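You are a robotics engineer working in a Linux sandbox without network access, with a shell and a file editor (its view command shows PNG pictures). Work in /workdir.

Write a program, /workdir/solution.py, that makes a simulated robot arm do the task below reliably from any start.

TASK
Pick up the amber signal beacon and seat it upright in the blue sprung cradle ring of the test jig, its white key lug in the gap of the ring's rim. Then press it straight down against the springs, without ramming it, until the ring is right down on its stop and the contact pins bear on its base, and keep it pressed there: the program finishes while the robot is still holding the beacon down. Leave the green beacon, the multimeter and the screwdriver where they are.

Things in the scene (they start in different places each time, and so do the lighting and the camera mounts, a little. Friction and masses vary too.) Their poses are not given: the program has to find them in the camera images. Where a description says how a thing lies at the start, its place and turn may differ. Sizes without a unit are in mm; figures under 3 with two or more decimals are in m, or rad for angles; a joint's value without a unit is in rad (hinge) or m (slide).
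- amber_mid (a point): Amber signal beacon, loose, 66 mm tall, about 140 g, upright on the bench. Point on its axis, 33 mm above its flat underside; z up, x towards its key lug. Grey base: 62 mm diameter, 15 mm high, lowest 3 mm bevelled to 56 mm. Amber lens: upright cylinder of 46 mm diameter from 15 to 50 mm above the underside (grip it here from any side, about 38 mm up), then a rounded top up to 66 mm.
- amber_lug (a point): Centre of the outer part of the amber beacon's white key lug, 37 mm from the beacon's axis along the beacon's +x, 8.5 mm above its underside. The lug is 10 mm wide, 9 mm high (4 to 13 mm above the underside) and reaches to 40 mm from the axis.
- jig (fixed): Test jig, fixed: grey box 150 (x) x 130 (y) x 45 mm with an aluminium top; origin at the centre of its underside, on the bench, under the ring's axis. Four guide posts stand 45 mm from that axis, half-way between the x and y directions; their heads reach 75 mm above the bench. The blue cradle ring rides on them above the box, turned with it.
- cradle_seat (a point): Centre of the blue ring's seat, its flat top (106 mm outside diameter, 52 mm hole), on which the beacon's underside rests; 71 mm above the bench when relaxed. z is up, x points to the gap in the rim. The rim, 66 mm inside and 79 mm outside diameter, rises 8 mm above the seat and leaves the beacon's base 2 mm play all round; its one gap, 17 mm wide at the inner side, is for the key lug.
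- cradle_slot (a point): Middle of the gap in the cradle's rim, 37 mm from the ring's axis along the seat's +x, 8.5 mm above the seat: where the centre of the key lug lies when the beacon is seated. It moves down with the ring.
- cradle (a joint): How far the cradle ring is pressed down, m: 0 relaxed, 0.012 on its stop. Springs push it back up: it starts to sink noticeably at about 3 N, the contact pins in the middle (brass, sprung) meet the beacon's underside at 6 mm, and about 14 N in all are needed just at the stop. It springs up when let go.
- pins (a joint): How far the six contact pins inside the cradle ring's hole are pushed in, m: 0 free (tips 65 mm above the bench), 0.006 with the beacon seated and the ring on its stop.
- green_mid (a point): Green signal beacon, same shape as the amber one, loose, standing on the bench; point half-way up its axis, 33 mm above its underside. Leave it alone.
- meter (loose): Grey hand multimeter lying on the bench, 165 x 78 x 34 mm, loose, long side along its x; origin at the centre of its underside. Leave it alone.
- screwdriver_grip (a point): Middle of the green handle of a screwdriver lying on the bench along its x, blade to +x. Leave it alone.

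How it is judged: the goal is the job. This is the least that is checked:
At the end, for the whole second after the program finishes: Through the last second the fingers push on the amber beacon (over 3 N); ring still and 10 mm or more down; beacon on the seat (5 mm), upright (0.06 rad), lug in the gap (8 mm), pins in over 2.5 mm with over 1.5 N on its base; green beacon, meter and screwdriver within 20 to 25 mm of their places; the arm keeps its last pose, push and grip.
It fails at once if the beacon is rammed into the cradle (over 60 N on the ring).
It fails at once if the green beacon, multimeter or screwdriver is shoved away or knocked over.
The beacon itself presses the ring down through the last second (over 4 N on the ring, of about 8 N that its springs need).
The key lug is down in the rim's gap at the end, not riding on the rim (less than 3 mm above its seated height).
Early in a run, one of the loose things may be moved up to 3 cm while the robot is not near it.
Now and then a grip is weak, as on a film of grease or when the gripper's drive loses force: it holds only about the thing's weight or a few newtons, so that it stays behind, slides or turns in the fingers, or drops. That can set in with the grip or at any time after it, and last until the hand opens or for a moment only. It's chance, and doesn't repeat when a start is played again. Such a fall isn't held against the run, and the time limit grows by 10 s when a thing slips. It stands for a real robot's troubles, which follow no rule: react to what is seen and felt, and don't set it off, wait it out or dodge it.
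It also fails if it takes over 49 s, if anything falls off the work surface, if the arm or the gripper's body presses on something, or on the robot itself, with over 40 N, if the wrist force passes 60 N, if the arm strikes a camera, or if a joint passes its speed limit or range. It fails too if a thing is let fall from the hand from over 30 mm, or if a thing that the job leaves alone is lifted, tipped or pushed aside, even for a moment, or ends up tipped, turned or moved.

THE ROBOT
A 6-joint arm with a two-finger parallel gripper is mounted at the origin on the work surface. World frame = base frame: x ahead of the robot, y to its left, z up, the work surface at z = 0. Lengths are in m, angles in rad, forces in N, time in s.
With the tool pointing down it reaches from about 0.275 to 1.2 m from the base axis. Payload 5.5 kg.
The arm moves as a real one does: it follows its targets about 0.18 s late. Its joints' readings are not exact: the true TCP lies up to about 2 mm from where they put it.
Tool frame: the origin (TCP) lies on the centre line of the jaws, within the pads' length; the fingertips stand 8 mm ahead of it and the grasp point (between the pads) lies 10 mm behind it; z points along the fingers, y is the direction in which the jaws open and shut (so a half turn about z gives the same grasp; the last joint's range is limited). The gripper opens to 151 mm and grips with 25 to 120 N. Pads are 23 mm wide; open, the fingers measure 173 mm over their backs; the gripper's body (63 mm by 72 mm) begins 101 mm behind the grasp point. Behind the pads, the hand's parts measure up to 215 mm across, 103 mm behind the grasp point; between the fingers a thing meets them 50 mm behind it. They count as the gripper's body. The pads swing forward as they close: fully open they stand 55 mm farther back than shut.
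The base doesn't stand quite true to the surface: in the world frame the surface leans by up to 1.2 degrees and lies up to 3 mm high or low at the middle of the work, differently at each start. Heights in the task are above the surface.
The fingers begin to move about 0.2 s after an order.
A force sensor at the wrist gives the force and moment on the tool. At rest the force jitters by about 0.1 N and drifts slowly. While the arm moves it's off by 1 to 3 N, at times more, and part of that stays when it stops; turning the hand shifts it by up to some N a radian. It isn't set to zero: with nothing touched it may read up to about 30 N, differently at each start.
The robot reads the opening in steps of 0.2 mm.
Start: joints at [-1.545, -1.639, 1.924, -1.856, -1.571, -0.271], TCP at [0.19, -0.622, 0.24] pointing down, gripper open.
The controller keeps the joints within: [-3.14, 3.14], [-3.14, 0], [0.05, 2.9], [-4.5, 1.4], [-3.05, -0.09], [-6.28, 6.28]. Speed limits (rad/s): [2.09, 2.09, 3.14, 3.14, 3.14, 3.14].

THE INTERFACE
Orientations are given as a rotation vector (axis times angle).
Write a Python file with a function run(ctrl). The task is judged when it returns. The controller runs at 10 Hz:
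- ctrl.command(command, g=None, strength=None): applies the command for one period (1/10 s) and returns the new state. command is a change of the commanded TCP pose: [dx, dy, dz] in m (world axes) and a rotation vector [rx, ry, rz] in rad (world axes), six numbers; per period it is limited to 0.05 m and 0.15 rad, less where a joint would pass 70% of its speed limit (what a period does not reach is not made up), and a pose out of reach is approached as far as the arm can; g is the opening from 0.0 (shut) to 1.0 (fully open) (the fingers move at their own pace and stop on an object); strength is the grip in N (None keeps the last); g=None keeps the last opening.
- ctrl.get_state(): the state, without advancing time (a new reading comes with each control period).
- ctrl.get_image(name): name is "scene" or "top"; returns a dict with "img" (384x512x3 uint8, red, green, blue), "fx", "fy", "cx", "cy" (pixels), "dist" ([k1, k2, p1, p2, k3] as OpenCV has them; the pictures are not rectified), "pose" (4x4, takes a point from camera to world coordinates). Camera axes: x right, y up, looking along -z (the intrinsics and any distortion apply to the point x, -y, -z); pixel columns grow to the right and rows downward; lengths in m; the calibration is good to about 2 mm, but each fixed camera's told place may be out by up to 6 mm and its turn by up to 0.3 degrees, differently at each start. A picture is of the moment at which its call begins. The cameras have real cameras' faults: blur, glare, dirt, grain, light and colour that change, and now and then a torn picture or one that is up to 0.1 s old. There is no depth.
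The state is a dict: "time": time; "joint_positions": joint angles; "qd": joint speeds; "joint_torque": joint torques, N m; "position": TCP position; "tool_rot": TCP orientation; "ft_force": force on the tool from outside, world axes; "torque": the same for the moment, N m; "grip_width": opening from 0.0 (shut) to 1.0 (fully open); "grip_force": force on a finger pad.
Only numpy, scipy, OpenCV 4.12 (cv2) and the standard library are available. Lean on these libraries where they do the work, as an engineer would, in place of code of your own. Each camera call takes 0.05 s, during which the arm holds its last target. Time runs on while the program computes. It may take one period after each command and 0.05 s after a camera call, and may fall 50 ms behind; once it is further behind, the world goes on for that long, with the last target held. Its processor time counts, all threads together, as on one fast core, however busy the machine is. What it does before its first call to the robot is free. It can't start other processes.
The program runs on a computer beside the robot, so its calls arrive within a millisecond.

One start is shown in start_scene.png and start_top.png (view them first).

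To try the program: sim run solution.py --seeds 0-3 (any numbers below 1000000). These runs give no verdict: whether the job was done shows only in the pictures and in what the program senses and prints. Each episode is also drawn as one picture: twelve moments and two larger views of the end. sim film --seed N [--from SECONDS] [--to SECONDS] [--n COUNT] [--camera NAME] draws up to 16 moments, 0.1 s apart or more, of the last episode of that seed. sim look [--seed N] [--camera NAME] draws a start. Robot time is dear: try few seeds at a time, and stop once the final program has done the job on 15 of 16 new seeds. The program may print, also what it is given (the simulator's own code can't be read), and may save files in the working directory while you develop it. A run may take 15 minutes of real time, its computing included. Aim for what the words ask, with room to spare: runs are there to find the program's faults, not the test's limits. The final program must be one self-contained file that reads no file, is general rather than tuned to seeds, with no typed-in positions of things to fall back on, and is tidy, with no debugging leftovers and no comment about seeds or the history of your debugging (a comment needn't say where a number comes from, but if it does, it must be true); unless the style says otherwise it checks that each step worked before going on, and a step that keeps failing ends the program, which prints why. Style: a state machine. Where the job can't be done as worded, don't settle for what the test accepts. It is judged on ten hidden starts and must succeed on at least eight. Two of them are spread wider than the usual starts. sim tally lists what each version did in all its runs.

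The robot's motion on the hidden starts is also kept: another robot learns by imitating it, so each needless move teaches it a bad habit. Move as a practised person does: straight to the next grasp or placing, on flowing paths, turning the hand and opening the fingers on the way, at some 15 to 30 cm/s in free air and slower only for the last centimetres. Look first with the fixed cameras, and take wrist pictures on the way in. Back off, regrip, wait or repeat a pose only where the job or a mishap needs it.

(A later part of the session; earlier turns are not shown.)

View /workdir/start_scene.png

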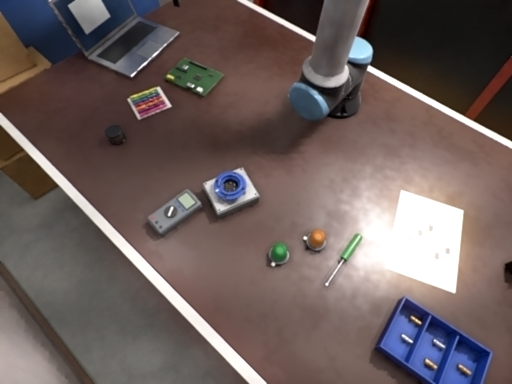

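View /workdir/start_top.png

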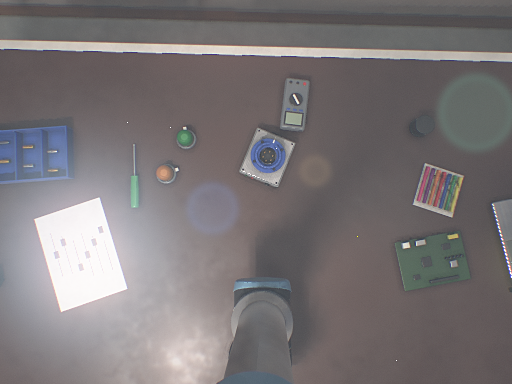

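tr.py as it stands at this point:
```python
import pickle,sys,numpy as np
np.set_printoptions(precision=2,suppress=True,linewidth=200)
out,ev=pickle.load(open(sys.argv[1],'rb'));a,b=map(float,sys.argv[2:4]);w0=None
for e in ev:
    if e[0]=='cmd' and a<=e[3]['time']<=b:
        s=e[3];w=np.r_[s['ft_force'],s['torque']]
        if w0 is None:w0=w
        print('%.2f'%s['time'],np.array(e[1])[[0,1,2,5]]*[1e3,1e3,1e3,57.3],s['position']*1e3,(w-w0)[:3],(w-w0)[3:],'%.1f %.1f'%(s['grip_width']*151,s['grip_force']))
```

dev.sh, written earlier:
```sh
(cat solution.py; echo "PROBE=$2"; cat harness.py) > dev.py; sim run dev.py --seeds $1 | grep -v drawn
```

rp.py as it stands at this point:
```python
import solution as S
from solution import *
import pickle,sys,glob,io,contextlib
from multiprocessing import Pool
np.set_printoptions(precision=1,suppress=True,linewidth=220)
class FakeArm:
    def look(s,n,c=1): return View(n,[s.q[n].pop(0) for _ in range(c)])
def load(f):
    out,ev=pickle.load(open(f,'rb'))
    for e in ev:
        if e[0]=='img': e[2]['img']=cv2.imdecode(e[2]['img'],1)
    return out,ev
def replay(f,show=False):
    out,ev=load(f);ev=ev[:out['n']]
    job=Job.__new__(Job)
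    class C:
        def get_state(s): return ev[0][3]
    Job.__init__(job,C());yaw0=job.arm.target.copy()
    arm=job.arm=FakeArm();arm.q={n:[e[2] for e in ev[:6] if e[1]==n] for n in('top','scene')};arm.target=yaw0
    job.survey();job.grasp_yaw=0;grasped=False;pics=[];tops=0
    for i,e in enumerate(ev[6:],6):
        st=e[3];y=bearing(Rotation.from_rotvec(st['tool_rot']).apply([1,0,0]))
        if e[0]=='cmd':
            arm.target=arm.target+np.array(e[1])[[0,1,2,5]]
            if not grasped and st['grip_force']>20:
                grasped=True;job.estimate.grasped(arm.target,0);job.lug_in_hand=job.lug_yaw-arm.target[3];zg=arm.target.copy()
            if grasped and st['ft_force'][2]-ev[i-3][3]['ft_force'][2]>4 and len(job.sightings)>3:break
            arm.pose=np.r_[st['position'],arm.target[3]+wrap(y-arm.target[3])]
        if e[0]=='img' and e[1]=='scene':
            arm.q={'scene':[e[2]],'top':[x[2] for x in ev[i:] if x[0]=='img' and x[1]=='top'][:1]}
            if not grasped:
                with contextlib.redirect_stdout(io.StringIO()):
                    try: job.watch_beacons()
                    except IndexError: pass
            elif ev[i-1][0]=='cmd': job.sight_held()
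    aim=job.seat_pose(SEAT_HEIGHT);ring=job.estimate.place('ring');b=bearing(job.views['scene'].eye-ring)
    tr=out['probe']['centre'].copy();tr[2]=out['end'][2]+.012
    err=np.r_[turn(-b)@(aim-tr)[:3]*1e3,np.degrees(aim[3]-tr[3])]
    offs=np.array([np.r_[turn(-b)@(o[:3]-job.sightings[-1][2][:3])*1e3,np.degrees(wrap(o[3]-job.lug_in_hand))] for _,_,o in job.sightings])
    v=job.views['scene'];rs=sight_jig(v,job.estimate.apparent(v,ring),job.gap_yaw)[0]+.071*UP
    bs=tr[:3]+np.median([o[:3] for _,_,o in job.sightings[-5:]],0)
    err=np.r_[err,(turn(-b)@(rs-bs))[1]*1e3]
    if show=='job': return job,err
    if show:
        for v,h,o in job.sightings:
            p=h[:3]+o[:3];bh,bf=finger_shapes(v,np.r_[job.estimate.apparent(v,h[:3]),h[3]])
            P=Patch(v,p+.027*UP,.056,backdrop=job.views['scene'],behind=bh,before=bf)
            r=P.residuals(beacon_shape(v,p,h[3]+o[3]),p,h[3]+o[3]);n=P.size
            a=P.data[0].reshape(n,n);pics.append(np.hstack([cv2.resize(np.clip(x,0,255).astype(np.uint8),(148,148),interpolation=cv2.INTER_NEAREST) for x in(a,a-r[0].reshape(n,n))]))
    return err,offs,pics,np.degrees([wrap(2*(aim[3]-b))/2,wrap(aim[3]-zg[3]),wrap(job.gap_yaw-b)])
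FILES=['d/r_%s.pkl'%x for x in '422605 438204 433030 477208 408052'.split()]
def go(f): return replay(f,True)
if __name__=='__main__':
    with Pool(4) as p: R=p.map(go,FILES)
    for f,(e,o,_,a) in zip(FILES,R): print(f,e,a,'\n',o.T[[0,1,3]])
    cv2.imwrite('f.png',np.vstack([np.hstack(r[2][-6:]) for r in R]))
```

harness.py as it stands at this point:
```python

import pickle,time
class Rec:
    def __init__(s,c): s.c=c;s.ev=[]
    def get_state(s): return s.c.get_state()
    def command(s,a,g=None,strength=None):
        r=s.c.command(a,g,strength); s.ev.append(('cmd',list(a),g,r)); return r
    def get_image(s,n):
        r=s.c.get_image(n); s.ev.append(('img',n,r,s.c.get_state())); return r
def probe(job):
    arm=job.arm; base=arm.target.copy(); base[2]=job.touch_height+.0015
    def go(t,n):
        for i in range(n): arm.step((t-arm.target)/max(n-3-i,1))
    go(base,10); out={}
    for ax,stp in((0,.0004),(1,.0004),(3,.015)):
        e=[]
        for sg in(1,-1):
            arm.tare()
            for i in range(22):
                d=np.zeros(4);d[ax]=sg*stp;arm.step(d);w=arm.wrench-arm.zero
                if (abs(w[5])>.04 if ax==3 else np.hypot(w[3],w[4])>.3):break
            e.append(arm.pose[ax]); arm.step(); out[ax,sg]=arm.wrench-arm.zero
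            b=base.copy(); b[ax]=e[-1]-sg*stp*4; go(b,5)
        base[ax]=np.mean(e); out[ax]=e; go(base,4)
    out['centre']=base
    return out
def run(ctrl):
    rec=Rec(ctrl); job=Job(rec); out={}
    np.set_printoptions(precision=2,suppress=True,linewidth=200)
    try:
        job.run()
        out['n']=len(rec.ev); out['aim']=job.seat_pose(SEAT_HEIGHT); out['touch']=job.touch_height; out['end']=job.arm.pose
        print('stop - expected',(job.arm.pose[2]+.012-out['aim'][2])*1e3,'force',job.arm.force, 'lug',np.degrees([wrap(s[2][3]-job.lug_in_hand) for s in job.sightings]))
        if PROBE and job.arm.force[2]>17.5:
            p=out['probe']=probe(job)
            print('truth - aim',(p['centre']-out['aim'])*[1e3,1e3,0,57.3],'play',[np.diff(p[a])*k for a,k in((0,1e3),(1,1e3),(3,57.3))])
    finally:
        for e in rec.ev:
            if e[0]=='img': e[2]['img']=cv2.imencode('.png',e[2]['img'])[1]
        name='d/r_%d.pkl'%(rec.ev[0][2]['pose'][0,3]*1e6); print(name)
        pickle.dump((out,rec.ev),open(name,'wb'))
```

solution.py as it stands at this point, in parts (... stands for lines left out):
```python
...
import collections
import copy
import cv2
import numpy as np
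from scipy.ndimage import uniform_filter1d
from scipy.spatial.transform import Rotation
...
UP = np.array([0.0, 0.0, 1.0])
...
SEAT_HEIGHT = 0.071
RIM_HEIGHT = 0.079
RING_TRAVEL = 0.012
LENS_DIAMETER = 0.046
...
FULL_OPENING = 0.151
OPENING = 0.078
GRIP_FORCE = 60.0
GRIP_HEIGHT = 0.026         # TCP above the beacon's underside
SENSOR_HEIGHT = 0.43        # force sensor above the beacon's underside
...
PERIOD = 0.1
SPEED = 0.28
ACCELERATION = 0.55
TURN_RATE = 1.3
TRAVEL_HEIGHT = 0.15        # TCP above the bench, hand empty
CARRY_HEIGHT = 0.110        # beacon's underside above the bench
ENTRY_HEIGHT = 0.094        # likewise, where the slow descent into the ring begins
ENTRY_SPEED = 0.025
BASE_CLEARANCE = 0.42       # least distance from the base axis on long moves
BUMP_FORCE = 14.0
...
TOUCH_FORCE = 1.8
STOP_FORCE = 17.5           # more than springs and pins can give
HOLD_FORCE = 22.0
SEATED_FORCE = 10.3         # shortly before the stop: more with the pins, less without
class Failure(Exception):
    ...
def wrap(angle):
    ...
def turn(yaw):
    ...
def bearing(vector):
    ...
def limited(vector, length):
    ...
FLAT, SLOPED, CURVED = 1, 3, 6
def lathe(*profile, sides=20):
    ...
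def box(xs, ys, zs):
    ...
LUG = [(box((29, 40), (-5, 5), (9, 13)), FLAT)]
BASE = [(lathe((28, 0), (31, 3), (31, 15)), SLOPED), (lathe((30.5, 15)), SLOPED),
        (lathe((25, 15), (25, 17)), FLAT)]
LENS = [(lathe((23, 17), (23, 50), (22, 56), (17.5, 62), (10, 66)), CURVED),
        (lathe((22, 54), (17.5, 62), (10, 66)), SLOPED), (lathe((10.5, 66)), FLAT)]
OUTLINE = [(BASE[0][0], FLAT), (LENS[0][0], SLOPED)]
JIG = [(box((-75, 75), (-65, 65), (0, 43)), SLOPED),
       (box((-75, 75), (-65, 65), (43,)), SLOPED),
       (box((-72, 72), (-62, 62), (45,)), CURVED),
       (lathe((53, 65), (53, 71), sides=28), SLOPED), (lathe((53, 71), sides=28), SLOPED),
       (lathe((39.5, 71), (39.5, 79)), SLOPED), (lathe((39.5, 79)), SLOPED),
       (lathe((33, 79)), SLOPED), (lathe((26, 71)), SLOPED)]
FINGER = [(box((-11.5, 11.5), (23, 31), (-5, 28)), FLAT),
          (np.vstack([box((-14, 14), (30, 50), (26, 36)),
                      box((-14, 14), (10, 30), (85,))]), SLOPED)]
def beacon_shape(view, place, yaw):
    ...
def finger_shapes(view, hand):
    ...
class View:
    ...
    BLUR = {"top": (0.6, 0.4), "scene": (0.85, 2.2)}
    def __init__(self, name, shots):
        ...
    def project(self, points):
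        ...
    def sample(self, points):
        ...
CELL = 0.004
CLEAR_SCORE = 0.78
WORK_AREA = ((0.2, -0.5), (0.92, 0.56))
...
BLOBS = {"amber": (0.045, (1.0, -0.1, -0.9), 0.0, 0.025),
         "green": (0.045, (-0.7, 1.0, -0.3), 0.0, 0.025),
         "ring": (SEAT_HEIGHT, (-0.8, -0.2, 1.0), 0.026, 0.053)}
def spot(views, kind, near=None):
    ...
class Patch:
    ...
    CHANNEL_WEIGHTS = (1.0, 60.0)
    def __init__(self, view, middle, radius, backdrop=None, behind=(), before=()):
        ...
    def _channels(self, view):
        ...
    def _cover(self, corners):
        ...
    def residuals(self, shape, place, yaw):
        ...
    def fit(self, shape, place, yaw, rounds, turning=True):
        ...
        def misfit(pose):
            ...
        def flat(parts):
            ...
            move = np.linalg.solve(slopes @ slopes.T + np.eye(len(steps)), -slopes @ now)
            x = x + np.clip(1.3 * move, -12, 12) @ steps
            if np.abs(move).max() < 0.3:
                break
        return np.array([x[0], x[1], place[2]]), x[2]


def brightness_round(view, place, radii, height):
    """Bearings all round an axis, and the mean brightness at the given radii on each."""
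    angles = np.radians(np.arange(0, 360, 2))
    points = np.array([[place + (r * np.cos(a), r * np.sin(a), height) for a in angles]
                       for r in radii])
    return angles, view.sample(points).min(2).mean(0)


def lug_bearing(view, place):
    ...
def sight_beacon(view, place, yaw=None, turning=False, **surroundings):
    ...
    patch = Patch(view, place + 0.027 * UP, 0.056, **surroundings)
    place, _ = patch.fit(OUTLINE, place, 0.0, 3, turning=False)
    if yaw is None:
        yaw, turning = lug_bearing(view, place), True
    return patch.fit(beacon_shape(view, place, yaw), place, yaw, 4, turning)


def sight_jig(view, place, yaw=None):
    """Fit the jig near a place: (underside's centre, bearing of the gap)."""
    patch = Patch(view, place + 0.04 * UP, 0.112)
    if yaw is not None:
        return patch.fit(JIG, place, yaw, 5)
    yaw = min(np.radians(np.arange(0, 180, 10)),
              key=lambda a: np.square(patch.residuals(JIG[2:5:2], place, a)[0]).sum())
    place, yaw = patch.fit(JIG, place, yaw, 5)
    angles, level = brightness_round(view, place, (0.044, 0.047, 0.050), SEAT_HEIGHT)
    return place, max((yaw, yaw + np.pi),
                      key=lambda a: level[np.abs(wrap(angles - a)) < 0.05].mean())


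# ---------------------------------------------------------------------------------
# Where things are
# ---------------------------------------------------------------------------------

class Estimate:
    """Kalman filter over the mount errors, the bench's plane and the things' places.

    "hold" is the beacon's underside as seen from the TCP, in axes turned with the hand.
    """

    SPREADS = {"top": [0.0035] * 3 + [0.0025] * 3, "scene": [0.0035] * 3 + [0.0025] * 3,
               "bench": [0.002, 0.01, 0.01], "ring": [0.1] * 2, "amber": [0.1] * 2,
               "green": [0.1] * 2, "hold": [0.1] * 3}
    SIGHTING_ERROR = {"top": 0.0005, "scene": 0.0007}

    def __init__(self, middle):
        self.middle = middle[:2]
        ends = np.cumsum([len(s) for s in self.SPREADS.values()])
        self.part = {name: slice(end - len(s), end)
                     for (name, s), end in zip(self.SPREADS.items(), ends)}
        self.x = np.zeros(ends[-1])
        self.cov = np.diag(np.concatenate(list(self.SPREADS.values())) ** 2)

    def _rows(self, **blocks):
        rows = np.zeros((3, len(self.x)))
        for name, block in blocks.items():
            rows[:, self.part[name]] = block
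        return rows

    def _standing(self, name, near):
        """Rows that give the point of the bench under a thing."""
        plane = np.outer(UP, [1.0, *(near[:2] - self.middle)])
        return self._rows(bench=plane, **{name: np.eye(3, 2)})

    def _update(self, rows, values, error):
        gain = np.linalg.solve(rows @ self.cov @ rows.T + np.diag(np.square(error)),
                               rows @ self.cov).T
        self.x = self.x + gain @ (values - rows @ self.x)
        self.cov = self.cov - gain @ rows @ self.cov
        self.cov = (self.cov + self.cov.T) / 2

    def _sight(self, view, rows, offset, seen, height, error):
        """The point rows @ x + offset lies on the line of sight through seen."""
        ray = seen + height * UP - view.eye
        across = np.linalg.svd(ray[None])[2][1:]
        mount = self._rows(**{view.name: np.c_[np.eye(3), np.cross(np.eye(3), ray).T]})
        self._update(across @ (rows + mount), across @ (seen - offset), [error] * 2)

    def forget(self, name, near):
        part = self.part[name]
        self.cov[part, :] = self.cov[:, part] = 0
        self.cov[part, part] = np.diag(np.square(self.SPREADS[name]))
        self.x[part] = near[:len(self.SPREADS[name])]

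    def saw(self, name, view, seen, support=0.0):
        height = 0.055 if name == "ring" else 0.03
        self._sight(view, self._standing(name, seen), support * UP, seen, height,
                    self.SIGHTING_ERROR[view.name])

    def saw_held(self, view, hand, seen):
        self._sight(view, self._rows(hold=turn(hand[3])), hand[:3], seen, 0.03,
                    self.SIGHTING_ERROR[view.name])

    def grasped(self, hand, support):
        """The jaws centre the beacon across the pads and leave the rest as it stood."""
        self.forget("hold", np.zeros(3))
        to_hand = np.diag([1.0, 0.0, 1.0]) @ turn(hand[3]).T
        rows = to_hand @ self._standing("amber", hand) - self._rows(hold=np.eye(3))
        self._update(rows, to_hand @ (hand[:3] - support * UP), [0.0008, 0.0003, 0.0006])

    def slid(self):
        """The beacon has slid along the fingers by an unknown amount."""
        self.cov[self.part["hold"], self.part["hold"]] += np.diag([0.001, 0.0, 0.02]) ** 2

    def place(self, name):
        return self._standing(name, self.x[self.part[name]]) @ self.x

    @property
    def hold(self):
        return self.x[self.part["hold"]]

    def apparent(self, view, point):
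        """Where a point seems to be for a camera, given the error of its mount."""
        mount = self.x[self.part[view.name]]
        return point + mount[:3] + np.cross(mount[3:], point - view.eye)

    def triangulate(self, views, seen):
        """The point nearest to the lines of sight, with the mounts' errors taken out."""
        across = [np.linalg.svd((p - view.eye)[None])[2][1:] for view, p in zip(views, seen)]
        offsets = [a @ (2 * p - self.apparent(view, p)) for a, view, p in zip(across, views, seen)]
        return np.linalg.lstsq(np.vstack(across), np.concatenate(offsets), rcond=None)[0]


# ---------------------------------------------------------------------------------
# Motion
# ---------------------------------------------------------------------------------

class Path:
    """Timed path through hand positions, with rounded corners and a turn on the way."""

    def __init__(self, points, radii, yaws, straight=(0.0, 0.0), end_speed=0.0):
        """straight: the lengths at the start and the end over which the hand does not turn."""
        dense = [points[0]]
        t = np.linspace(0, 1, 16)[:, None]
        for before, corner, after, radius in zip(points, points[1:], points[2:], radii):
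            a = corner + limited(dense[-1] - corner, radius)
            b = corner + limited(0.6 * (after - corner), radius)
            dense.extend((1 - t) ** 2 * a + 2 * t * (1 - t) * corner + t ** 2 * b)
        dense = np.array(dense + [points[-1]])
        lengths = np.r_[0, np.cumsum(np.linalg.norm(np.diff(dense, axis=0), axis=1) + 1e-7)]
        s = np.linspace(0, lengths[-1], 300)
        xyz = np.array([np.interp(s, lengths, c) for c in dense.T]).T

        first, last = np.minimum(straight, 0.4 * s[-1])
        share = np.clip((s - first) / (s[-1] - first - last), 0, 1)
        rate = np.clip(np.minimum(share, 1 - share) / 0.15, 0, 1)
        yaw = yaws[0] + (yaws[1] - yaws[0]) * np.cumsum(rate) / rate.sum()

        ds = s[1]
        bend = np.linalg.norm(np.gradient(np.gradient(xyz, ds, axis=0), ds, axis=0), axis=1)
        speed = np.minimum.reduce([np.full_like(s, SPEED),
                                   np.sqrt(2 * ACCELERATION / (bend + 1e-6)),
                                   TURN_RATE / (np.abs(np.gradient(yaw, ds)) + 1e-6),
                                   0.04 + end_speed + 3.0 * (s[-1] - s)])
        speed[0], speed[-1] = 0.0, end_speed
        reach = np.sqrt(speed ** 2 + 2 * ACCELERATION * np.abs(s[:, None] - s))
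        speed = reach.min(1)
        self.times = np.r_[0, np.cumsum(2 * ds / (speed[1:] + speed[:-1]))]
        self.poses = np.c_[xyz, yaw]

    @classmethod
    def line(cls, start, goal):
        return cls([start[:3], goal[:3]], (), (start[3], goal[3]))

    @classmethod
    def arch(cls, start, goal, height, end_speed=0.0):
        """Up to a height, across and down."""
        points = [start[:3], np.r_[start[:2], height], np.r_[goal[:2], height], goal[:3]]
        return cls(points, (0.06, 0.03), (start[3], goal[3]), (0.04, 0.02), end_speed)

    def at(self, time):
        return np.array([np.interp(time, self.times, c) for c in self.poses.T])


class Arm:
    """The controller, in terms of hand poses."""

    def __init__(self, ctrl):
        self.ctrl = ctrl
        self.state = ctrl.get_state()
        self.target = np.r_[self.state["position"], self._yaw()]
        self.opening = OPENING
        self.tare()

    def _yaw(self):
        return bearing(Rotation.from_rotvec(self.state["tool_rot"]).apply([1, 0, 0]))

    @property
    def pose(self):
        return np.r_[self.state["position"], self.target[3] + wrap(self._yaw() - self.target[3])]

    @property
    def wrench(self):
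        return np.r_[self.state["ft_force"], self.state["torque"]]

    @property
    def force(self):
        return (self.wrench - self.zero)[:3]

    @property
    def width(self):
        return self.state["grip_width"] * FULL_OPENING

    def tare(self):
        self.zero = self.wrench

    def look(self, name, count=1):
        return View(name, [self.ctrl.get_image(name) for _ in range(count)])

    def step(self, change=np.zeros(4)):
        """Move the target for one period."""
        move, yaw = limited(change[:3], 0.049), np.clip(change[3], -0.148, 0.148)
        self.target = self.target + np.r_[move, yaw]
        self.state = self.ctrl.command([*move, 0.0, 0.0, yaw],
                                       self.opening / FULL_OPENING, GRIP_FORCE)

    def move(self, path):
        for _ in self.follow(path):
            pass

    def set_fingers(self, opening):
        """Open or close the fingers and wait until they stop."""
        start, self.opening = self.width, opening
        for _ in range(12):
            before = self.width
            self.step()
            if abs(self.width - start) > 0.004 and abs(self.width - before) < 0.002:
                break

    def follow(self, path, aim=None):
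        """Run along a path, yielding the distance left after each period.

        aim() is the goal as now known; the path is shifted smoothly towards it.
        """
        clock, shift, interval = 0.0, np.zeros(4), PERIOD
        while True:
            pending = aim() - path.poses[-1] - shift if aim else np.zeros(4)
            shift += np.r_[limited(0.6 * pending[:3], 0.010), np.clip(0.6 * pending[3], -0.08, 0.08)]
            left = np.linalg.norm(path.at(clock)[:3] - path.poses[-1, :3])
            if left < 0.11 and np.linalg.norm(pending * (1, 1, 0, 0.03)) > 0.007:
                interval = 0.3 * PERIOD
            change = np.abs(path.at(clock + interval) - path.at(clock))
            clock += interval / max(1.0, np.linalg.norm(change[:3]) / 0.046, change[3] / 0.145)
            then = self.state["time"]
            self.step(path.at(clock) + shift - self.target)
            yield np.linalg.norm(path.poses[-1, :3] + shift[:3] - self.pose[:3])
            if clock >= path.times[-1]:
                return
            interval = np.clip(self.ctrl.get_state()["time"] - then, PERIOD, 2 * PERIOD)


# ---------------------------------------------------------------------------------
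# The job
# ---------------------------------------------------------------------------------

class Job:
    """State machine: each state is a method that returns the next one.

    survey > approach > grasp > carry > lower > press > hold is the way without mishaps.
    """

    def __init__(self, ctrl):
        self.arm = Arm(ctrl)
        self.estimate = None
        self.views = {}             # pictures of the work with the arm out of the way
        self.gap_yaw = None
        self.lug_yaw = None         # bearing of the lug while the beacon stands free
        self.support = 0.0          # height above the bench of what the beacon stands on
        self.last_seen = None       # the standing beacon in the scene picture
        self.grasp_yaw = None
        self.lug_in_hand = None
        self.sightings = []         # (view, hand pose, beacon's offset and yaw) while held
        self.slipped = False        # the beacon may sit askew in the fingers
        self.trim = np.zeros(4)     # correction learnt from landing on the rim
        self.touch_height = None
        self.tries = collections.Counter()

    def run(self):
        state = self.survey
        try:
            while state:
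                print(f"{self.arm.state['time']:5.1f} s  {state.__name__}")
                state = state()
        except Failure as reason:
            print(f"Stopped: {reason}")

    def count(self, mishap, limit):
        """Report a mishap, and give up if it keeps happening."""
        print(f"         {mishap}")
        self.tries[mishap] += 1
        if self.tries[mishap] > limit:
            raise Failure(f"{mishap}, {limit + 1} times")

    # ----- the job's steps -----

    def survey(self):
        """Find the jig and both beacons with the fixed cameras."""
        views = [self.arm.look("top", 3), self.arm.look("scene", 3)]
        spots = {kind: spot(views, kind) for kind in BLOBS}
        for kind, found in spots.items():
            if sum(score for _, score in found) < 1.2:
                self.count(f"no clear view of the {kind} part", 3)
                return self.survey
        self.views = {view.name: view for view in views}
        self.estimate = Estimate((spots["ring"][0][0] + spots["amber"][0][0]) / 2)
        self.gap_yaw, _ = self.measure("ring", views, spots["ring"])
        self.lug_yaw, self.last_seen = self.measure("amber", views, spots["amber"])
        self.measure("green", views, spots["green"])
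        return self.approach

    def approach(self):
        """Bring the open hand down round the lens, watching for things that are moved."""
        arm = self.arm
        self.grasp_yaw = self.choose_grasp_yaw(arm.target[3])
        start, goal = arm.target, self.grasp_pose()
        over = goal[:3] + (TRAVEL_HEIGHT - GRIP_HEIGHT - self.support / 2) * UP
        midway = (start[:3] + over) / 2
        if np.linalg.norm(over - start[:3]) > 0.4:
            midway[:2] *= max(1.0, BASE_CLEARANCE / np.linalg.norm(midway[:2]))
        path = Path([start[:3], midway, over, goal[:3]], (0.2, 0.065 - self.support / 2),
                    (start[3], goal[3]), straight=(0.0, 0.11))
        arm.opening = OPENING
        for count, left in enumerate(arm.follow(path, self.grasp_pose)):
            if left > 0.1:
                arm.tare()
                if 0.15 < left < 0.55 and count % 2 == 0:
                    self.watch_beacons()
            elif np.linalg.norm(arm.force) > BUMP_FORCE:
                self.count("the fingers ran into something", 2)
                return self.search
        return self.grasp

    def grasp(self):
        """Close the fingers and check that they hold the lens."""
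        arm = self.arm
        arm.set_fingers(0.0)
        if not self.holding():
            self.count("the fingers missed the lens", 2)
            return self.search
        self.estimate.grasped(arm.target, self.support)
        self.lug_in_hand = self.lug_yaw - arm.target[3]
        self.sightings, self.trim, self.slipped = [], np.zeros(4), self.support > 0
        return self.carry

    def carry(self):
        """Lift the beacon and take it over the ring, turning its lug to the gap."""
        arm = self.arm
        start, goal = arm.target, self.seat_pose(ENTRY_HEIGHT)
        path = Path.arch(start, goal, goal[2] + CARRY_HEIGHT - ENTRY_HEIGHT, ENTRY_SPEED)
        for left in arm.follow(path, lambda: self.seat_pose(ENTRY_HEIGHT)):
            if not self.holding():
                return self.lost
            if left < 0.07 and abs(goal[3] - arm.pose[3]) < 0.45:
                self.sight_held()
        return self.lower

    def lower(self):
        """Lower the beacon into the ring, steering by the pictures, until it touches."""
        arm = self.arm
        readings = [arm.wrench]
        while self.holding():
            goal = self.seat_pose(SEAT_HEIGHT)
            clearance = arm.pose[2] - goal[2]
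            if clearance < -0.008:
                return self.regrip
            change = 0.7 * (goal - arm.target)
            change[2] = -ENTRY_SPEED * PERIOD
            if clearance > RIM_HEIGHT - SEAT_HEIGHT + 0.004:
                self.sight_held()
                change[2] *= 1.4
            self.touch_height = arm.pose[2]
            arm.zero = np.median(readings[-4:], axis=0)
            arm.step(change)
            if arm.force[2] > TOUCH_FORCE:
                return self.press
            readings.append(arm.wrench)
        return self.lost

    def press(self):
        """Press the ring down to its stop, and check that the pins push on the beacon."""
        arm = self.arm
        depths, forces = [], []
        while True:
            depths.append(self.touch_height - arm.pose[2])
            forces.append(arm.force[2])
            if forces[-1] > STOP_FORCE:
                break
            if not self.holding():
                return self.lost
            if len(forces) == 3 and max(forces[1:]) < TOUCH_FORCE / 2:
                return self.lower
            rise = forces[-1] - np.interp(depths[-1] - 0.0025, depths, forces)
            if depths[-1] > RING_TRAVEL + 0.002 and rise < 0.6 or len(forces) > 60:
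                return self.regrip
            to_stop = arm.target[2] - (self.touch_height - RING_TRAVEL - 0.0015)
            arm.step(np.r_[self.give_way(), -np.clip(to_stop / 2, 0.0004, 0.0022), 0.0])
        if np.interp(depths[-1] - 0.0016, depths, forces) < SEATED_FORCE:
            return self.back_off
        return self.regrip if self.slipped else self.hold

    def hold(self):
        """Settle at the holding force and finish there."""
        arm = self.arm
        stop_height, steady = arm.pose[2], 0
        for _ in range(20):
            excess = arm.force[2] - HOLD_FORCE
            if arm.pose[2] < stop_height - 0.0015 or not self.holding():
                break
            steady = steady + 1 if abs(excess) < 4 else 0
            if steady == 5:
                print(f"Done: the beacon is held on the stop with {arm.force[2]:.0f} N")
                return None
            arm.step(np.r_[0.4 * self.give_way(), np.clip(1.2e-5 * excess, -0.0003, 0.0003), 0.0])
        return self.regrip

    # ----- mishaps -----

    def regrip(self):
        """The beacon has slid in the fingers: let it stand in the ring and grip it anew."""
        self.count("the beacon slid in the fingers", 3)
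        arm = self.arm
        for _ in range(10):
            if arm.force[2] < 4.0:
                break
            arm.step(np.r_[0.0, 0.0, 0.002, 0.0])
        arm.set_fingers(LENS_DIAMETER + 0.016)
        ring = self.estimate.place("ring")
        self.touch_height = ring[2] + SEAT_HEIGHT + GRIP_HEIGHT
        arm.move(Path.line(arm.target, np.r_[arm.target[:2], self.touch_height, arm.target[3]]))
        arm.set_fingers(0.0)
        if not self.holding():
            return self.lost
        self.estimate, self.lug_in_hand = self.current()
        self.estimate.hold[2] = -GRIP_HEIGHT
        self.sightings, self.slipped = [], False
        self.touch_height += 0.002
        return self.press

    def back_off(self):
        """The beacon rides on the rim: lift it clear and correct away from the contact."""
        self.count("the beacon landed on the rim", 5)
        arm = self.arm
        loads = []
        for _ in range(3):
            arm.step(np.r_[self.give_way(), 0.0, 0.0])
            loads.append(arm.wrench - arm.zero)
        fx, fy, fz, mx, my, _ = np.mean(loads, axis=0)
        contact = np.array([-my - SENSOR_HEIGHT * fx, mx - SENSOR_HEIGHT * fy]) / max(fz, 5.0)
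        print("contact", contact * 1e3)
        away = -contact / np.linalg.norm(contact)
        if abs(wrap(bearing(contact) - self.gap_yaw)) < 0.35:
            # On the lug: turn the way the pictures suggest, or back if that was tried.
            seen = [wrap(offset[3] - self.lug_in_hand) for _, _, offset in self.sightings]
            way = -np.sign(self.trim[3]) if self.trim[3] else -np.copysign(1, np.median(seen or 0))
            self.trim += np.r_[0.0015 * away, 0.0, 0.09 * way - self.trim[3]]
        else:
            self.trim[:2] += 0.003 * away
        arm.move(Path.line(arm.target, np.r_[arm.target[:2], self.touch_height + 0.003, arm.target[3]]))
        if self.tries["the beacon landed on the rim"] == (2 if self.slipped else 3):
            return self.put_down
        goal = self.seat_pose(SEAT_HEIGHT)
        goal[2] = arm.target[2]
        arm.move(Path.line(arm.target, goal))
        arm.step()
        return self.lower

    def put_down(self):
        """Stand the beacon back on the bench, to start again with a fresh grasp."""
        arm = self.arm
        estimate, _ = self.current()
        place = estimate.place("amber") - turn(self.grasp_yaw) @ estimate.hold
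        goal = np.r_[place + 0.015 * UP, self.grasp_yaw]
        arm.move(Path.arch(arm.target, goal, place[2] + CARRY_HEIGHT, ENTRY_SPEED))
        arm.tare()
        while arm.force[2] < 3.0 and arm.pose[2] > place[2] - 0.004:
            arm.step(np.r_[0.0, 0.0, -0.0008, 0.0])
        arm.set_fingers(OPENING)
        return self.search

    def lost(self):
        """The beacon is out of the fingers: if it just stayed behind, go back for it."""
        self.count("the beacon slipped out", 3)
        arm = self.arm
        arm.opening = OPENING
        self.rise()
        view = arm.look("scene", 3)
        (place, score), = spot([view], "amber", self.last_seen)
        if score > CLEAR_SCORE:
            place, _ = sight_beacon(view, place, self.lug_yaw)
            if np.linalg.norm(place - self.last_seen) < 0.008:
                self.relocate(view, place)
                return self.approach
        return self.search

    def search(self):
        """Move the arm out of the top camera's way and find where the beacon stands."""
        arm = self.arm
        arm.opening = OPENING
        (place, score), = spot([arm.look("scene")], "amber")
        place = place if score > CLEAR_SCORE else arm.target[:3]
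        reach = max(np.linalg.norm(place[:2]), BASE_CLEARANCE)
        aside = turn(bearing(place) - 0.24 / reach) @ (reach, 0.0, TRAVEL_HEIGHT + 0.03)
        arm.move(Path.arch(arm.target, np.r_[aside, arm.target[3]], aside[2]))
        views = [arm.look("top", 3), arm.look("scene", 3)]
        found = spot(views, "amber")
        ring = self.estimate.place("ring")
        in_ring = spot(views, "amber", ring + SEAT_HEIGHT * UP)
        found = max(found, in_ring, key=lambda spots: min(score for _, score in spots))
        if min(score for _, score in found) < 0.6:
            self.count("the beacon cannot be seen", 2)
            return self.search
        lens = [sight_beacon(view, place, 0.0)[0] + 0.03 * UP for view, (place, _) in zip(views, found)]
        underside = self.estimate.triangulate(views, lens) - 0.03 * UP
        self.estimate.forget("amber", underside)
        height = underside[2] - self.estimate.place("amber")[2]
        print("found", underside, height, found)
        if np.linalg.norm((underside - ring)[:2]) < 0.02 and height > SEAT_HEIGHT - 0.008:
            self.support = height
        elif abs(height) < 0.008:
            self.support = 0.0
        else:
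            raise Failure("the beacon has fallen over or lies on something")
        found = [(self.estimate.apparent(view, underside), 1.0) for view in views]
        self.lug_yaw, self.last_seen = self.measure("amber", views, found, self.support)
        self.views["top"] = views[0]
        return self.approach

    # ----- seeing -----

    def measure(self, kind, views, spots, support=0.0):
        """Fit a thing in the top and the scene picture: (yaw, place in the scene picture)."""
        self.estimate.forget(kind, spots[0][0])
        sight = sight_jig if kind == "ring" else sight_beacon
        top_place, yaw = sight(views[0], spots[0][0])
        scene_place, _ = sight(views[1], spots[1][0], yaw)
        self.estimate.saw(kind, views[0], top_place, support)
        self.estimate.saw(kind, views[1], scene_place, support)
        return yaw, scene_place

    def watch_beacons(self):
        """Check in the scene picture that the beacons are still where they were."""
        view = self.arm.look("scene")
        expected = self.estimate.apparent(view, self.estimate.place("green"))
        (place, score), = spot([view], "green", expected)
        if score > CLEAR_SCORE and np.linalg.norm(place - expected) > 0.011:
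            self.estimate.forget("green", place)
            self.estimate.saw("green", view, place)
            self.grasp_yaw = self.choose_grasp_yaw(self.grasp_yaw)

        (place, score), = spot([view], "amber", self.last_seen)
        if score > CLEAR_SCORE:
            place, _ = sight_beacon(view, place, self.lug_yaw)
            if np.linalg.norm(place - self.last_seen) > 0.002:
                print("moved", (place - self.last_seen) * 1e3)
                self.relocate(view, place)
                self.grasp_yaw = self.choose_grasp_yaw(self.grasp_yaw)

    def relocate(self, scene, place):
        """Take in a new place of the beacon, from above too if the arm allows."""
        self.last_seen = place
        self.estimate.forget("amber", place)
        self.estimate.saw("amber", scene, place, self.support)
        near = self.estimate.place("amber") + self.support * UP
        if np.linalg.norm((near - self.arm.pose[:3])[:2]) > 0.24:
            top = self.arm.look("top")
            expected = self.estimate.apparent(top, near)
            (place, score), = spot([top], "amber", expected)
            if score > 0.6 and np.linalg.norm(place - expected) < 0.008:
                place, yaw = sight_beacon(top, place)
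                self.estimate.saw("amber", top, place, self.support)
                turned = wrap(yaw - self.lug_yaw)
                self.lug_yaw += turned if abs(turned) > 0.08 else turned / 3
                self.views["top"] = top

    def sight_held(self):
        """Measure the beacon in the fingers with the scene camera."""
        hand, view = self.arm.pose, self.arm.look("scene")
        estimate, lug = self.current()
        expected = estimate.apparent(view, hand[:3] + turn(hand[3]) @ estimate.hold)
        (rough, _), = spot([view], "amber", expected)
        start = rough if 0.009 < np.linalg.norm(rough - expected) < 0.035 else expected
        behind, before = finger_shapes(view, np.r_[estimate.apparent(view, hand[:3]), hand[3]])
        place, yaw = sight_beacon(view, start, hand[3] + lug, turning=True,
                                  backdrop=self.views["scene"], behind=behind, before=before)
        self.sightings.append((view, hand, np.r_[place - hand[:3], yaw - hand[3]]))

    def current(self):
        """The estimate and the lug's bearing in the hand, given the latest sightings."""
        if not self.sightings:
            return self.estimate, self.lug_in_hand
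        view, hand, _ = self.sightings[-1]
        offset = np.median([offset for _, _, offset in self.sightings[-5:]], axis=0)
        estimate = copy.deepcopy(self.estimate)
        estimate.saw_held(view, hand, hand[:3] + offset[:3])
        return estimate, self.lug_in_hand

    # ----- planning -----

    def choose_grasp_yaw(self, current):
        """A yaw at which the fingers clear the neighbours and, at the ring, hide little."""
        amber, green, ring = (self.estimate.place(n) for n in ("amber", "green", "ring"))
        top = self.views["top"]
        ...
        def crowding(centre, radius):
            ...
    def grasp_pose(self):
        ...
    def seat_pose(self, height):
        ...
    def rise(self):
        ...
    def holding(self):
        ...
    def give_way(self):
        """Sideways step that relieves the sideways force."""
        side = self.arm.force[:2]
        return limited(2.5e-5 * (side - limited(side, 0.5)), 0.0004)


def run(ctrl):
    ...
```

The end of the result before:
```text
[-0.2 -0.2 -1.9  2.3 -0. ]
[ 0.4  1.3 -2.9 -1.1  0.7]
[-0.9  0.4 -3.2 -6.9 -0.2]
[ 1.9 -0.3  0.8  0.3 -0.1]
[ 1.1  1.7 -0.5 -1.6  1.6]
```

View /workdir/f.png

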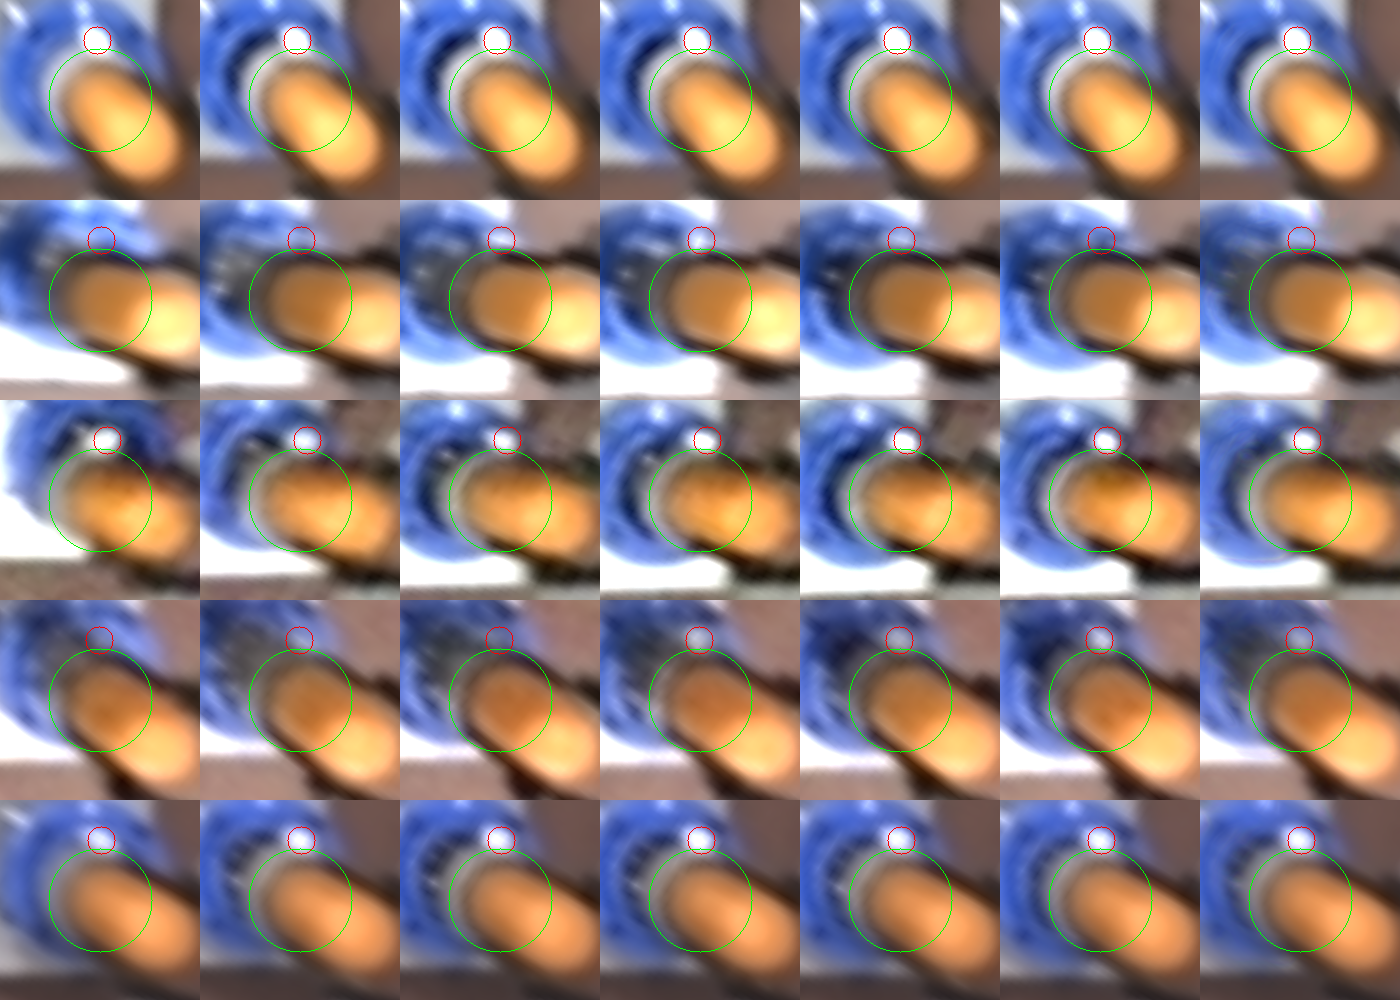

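```bash
cd /workdir; python3 - <<'E'
s=open('solution.py').read()
def rep(a,b):
    global s
    assert s.count(a)==1,(s.count(a),a)
    s=s.replace(a,b)
a=s.index("def brightness_round");b=s.index("def sight_jig")
s=s[:a]+'''BEARINGS = np.radians(np.arange(-180, 180))


def whiteness_round(view, place, radii, height, yaw=0.0):
    """How white it is round an axis, at each of BEARINGS counted from yaw."""
    outward = np.c_[np.cos(BEARINGS + yaw), np.sin(BEARINGS + yaw), np.zeros(len(BEARINGS))]
    return view.sample(place + height * UP + np.multiply.outer(radii, outward)).min(2).mean(0)


def lug_contrast(view, place, yaw=0.0):
    """How much a narrow white spot stands out at each bearing on the base's edge."""
    level = whiteness_round(view, place, (0.034, 0.036, 0.038), 0.012, yaw)
    level = uniform_filter1d(level, 11, mode="wrap")
    return level - np.maximum(np.roll(level, 20), np.roll(level, -20))


def sight_beacon(view, place, yaw=None, **surroundings):
    """Fit a beacon near a place: (underside's centre, lug bearing).

    Without a yaw the lug is searched for, which needs the view from above.
    """
    patch = Patch(view, place + 0.027 * UP, 0.056, **surroundings)
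    place, _ = patch.fit(OUTLINE, place, 0.0, 3, turning=False)
    unknown = yaw is None
    if unknown:
        yaw = BEARINGS[lug_contrast(view, place).argmax()]
    return patch.fit(beacon_shape(view, place, yaw), place, yaw, 4, turning=unknown)


'''+s[b:]
rep('''    angles, level = brightness_round(view, place, (0.044, 0.047, 0.050), SEAT_HEIGHT)
    return place, max((yaw, yaw + np.pi),
                      key=lambda a: level[np.abs(wrap(angles - a)) < 0.05].mean())''','''    # The box looks the same after a half turn; a white mark on the ring shows the gap.
    mark = whiteness_round(view, place, (0.044, 0.047, 0.050), SEAT_HEIGHT)
    return place, max((yaw, yaw + np.pi),
                      key=lambda a: mark[np.abs(wrap(BEARINGS - a)) < 0.05].mean())''')
rep('''    def _update(self, rows, values, error):
        gain = np.linalg.solve(rows @ self.cov @ rows.T + np.diag(np.square(error)),
                               rows @ self.cov).T
        self.x = self.x + gain @ (values - rows @ self.x)
        self.cov = self.cov - gain @ rows @ self.cov
        self.cov = (self.cov + self.cov.T) / 2
''','''    def _update(self, rows, values, error):
        """Take in a measurement; returns how surprising it was, in standard deviations."""
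        inverse = np.linalg.inv(rows @ self.cov @ rows.T + np.diag(np.square(error)))
        gain, news = self.cov @ rows.T @ inverse, values - rows @ self.x
        self.x = self.x + gain @ news
        self.cov = self.cov - gain @ rows @ self.cov
        self.cov = (self.cov + self.cov.T) / 2
        return np.sqrt(news @ inverse @ news)
''')
rep("        self._update(across @ (rows + mount)","        return self._update(across @ (rows + mount)")
rep('''        self._sight(view, self._rows(hold=turn(hand[3])), hand[:3], seen, 0.03,
                    self.SIGHTING_ERROR[view.name])''','''        return self._sight(view, self._rows(hold=turn(hand[3])), hand[:3], seen, 0.03, 0.0008)''')
rep('''    def place(self, name):''','''    def touched(self, hand_height, height):
        """At this height of the hand the beacon's underside was so high above the jig's."""
        rows = self._standing("ring", self.place("ring")) - self._rows(hold=np.eye(3))
        self._update(rows[2:], hand_height - height, [0.001])

    def place(self, name):''')
a=s.index("        place, yaw = sight_beacon(view, start");b=s.index("    # ----- planning")
s=s[:a]+'''        place, _ = sight_beacon(view, start, hand[3] + lug, backdrop=self.views["scene"],
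                                behind=behind, before=before)
        contrast = lug_contrast(view, place, hand[3] + self.lug_in_hand)
        self.sightings.append((view, hand, place - hand[:3], contrast))
        if len(self.sightings) >= 3 and not self.slipped and self.surprise() > 4.0:
            self.note_slide()

    def surprise(self, estimate=None):
        """Apply the latest sightings of the held beacon to a copy of the estimate."""

    def current(self):
        """The estimate and the lug's bearing in the hand, given the latest sightings."""
        if not self.sightings:
            return self.estimate, self.lug_in_hand
        views, hands, offsets, contrasts = zip(*self.sightings[-5:])
        seen = hands[-1][:3] + np.median(offsets, axis=0)
        estimate = copy.deepcopy(self.estimate)
        surprise = estimate.saw_held(views[-1], hands[-1], seen)
        if surprise > 4.0 and len(offsets) >= 3 and not self.slipped:
            print("         the beacon has shifted in the fingers", surprise)
            self.slipped = True
            self.estimate.slid()
            return self.current()
        self.dbg = surprise

        # The lug is often in the fingers' shadow; small turns are mostly the sighting's error.
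        contrast = np.median(contrasts, axis=0) * (np.abs(BEARINGS) < 0.8)
        turned = BEARINGS[contrast.argmax()] if contrast.max() > 35 and len(offsets) >= 2 else 0.0
        self.dbg = surprise, contrast.max(), np.degrees(BEARINGS[contrast.argmax()])
        return estimate, self.lug_in_hand + turned - np.clip(turned / 2, -0.02, 0.02)

'''+s[b:]
a=s.index("        if len(self.sightings) >= 3 and not self.slipped and self.surprise()");b=s.index("    def current")
s=s[:a]+"\n"+s[b:]
rep("(view, hand pose, beacon's offset and yaw) while held","(view, hand pose, beacon's offset, lug contrast) while held")
a=s.index("        loads = []");b=s.index('        if self.tries["the beacon landed')
s=s[:a]+'''        loaded = arm.mean_wrench()
        arm.move(Path.line(arm.target, np.r_[arm.target[:2], self.touch_height + 0.004, arm.target[3]]))
        arm.step()
        fx, fy, fz, mx, my, _ = loaded - arm.mean_wrench()
        contact = np.array([-my - SENSOR_HEIGHT * fx, mx - SENSOR_HEIGHT * fy]) / max(fz, 5.0)
        print("contact", contact * 1e3)
        away, beside_gap = -contact / np.linalg.norm(contact), wrap(bearing(contact) - self.gap_yaw)
        if self.stop_height + RING_TRAVEL > self.seat_pose(RIM_HEIGHT)[2] + 0.004:
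            # Too high even for the rim: the beacon hangs lower in the fingers than thought.
            self.slipped = True
            self.estimate.slid()
            self.estimate.touched(self.stop_height, RIM_HEIGHT - RING_TRAVEL)
        elif abs(beside_gap) < 0.6:
            # Most likely the lug, on one edge of the gap.
            self.trim += np.r_[0.002 * away, 0.0, -0.1 * np.sign(beside_gap)]
        else:
            self.trim[:2] += 0.0035 * away
'''+s[b:]
rep('''        arm.move(Path.line(arm.target, goal))
        arm.step()
''','''        arm.move(Path.line(arm.target, goal))
        arm.step()
''')
rep('''    def look(self, name''','''    def mean_wrench(self):
        """The wrench averaged over a short rest."""
        readings = []
        for _ in range(3):
            self.step()
            readings.append(self.wrench)
        return np.mean(readings, axis=0)

    def look(self, name''')
rep('''            arm.step(np.r_[self.give_way(), -np.clip(to_stop / 2, 0.0004, 0.0022), 0.0])
''','''            down = np.clip(to_stop / 2, 0.0004, 0.0022 if forces[-1] < 6.5 else 0.0006)
            arm.step(np.r_[self.give_way(), -down, 0.0])
        self.stop_height = arm.pose[2]
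''')
rep("stop_height, steady = arm.pose[2], 0","steady = 0")
rep("arm.pose[2] < stop_height - 0.0015","arm.pose[2] < self.stop_height - 0.0015")
rep("        self.touch_height = None\n","        self.touch_height = None    # of the TCP, just before the beacon met the ring\n        self.stop_height = None     # of the TCP, with the ring on its stop\n")
rep("limited(2.5e-5 *","limited(4e-5 *");rep("0.4 * self.give_way()","0.25 * self.give_way()")
rep('''            if clearance > RIM_HEIGHT - SEAT_HEIGHT + 0.004:
                self.sight_held()
                change[2] *= 1.4
            self.touch_height = arm.pose[2]
            arm.zero = np.median(readings[-4:], axis=0)
            arm.step(change)
            if arm.force[2] > TOUCH_FORCE:
                return self.press
            readings.append(arm.wrench)
''','''            if clearance > RIM_HEIGHT - SEAT_HEIGHT + 0.004:
                change[2] *= 1.4
            self.touch_height = arm.pose[2]
            arm.zero = np.median(readings[-4:], axis=0)
            arm.step(change)
            if arm.force[2] > TOUCH_FORCE:
                return self.press
            readings.append(arm.wrench)
            if clearance > RIM_HEIGHT - SEAT_HEIGHT + 0.007:
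                self.sight_held()
''')
open('solution.py','w').write(s)
s=open('rp.py').read()
s=s.replace("for _,_,o in job.sightings])","for _,_,o,_ in job.sightings])").replace("np.degrees(wrap(o[3]-job.lug_in_hand))","0").replace("for _,_,o in","for _,_,o,_ in").replace("return replay(f,True)","return replay(f)").replace("return err,offs,pics,","return err,offs,np.array(job.dbg),")
s=s[:s.index("    for f,(e,o")]+"    for f,(e,o,d,a) in zip(FILES,R): print(f,e,a,d)\n"
open('rp.py','w').write(s)
s=open('harness.py').read()
s=s.replace("'lug',np.degrees([wrap(s[2][3]-job.lug_in_hand) for s in job.sightings])","np.array(job.dbg),len(job.sightings)")
open('harness.py','w').write(s)
E
OMP_NUM_THREADS=1 python3 rp.py; python3 tr.py d/r_429712.pkl 4.6 8.3 | awk '{print $1,$(NF-1),$NF}' | paste -s;  bash dev.sh 8-11 1
```

```text
d/r_422605.pkl [ 0.   0.3 -2.1 -2.5  0.2] [ -6.1 -68.2 -46.1] [  2.2 132.3   6. ]
d/r_438204.pkl [ 0.3  1.6 -2.9 -1.1  1. ] [   0.2 -163.8  -77.7] [ 1.3 29.5 -5. ]
d/r_433030.pkl [ 0.6  0.4 -3.4 -6.9 -0.3] [  -1.3 -107.6  -73.2] [  0.6 119.5   0. ]
d/r_477208.pkl [ 2.  -0.1  0.7  0.9  0.1] [   0.8 -115.6  -54.8] [ 0.5 36.5 -1. ]
d/r_408052.pkl [ 1.   1.7 -0.5 -2.   1.5] [  0.9  47.  -60.6] [ 0.9 96.9  1. ]
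4.69 63.6 0.0	4.79 47.7 0.0	4.89 43.2 62.6	4.99 43.2 62.6	5.09 43.2 61.8	5.19 43.2 61.3	5.29 43.2 61.3	5.39 43.2 61.3	5.49 43.2 61.3	5.59 43.5 56.2	5.69 43.5 55.2	5.79 43.5 55.2	5.89 43.5 55.2	5.99 43.5 55.2	6.09 43.5 55.2	6.19 43.5 55.2	6.29 43.5 55.2	6.39 43.5 55.2	6.49 43.5 55.2	6.59 43.5 55.2	6.69 43.5 55.2	6.79 43.5 55.2	6.89 43.5 55.2	6.99 43.5 55.2	7.09 43.5 55.2	7.19 43.5 55.2	7.34 43.5 55.2	7.49 43.5 55.2	7.64 43.5 55.2	7.84 43.5 55.2	7.99 43.5 55.2	8.14 43.5 55.2	8.29 43.5 55.2
seed 8: ran (23.55 s, 0.15 s of it while the program computed)
  peaks (forces smoothed over 0.04 s; joint_speed as a share of its limit): {'wrist_N': 29.15, 'joint_speed': 0.57}
  printed:
      0.0 s  survey
      0.0 s  approach
    moved [16.33  3.32  0.  ]
      4.1 s  grasp
      4.7 s  carry
      6.7 s  lower
      7.8 s  press
      8.8 s  regrip
             the beacon slid in the fingers
     10.2 s  press
     11.6 s  hold
    Done: the beacon is held on the stop with 20 N
    stop - expected 0.0313928862236551 force [-0.69  0.63 20.45] [ 1.82 37.29 -4.  ] 0
    truth - aim [ 1.04  2.32  0.   -3.31] play [array([-1.52]), array([-3.52]), array([-13.98])]
    d/r_463110.pkl
seed 9: ran (30.09 s, 0.19 s of it while the program computed)
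  peaks (forces smoothed over 0.04 s; joint_speed as a share of its limit): {'wrist_N': 38.91, 'joint_speed': 0.56}
  printed:
      0.0 s  survey
      0.0 s  approach
    moved [18.65  7.64  0.  ]
      4.5 s  grasp
      5.1 s  carry
      8.4 s  lower
      9.0 s  press
      9.3 s  hold
    Done: the beacon is held on the stop with 23 N
    stop - expected 21.108472584409967 force [ 1.11 -0.25 23.4 ] [  0.53 121.3    4.  ] 7
    truth - aim [-3.17 -9.5   0.    9.01] play [array([-14.]), array([-18.23]), array([-19.52])]
    d/r_449595.pkl
seed 10: ran (24.42 s, 0.32 s of it while the program computed)
  peaks (forces smoothed over 0.04 s; joint_speed as a share of its limit): {'wrist_N': 25.8, 'joint_speed': 0.41}
  printed:
      0.0 s  survey
      0.0 s  approach
      4.4 s  grasp
             the fingers missed the lens
      5.0 s  search
    found [ 0.62  0.16 -0.  ] -0.001344467424039098 [(array([0.61, 0.16, 0.  ]), 0.9222176671028137), (array([0.62, 0.16, 0.  ]), 0.9298721551895142)]
      7.3 s  approach
      9.6 s  grasp
     10.2 s  carry
     12.4 s  lower
     13.6 s  press
     14.9 s  hold
    Done: the beacon is held on the stop with 22 N
    stop - expected -0.17075762623991464 force [-2.03  1.43 21.51] [ 0.82 73.27  4.  ] 7
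    truth - aim [-0.89 -2.27  0.    0.12] play [array([-1.42]), array([-4.]), array([-7.12])]
    d/r_476313.pkl
seed 11: ran (28.54 s, 0.19 s of it while the program computed)
  peaks (forces smoothed over 0.04 s; joint_speed as a share of its limit): {'wrist_N': 27.29, 'joint_speed': 0.47}
  printed:
      0.0 s  survey
      0.0 s  approach
    moved [1.98 0.75 0.  ]
    moved [-11.78  23.59   0.  ]
      4.3 s  grasp
      4.9 s  carry
      7.6 s  lower
      8.6 s  press
      9.7 s  back_off
             the beacon landed on the rim
    contact [ 40.08 -21.13]
     11.2 s  lower
     11.6 s  press
     12.6 s  back_off
             the beacon landed on the rim
    contact [ 34.46 -16.07]
     14.1 s  lower
     14.4 s  press
     16.9 s  regrip
             the beacon slid in the fingers
     18.7 s  press
     19.8 s  hold
    Done: the beacon is held on the stop with 21 N
    stop - expected 1.00211125706777 force [-2.23  1.62 21.05] [ 1.23 43.28 -7.  ] 0
    truth - aim [ 1.34 -1.15  0.   -1.82] play [array([-0.77]), array([-1.62]), array([-4.63])]
    d/r_419967.pkl
4 run
```

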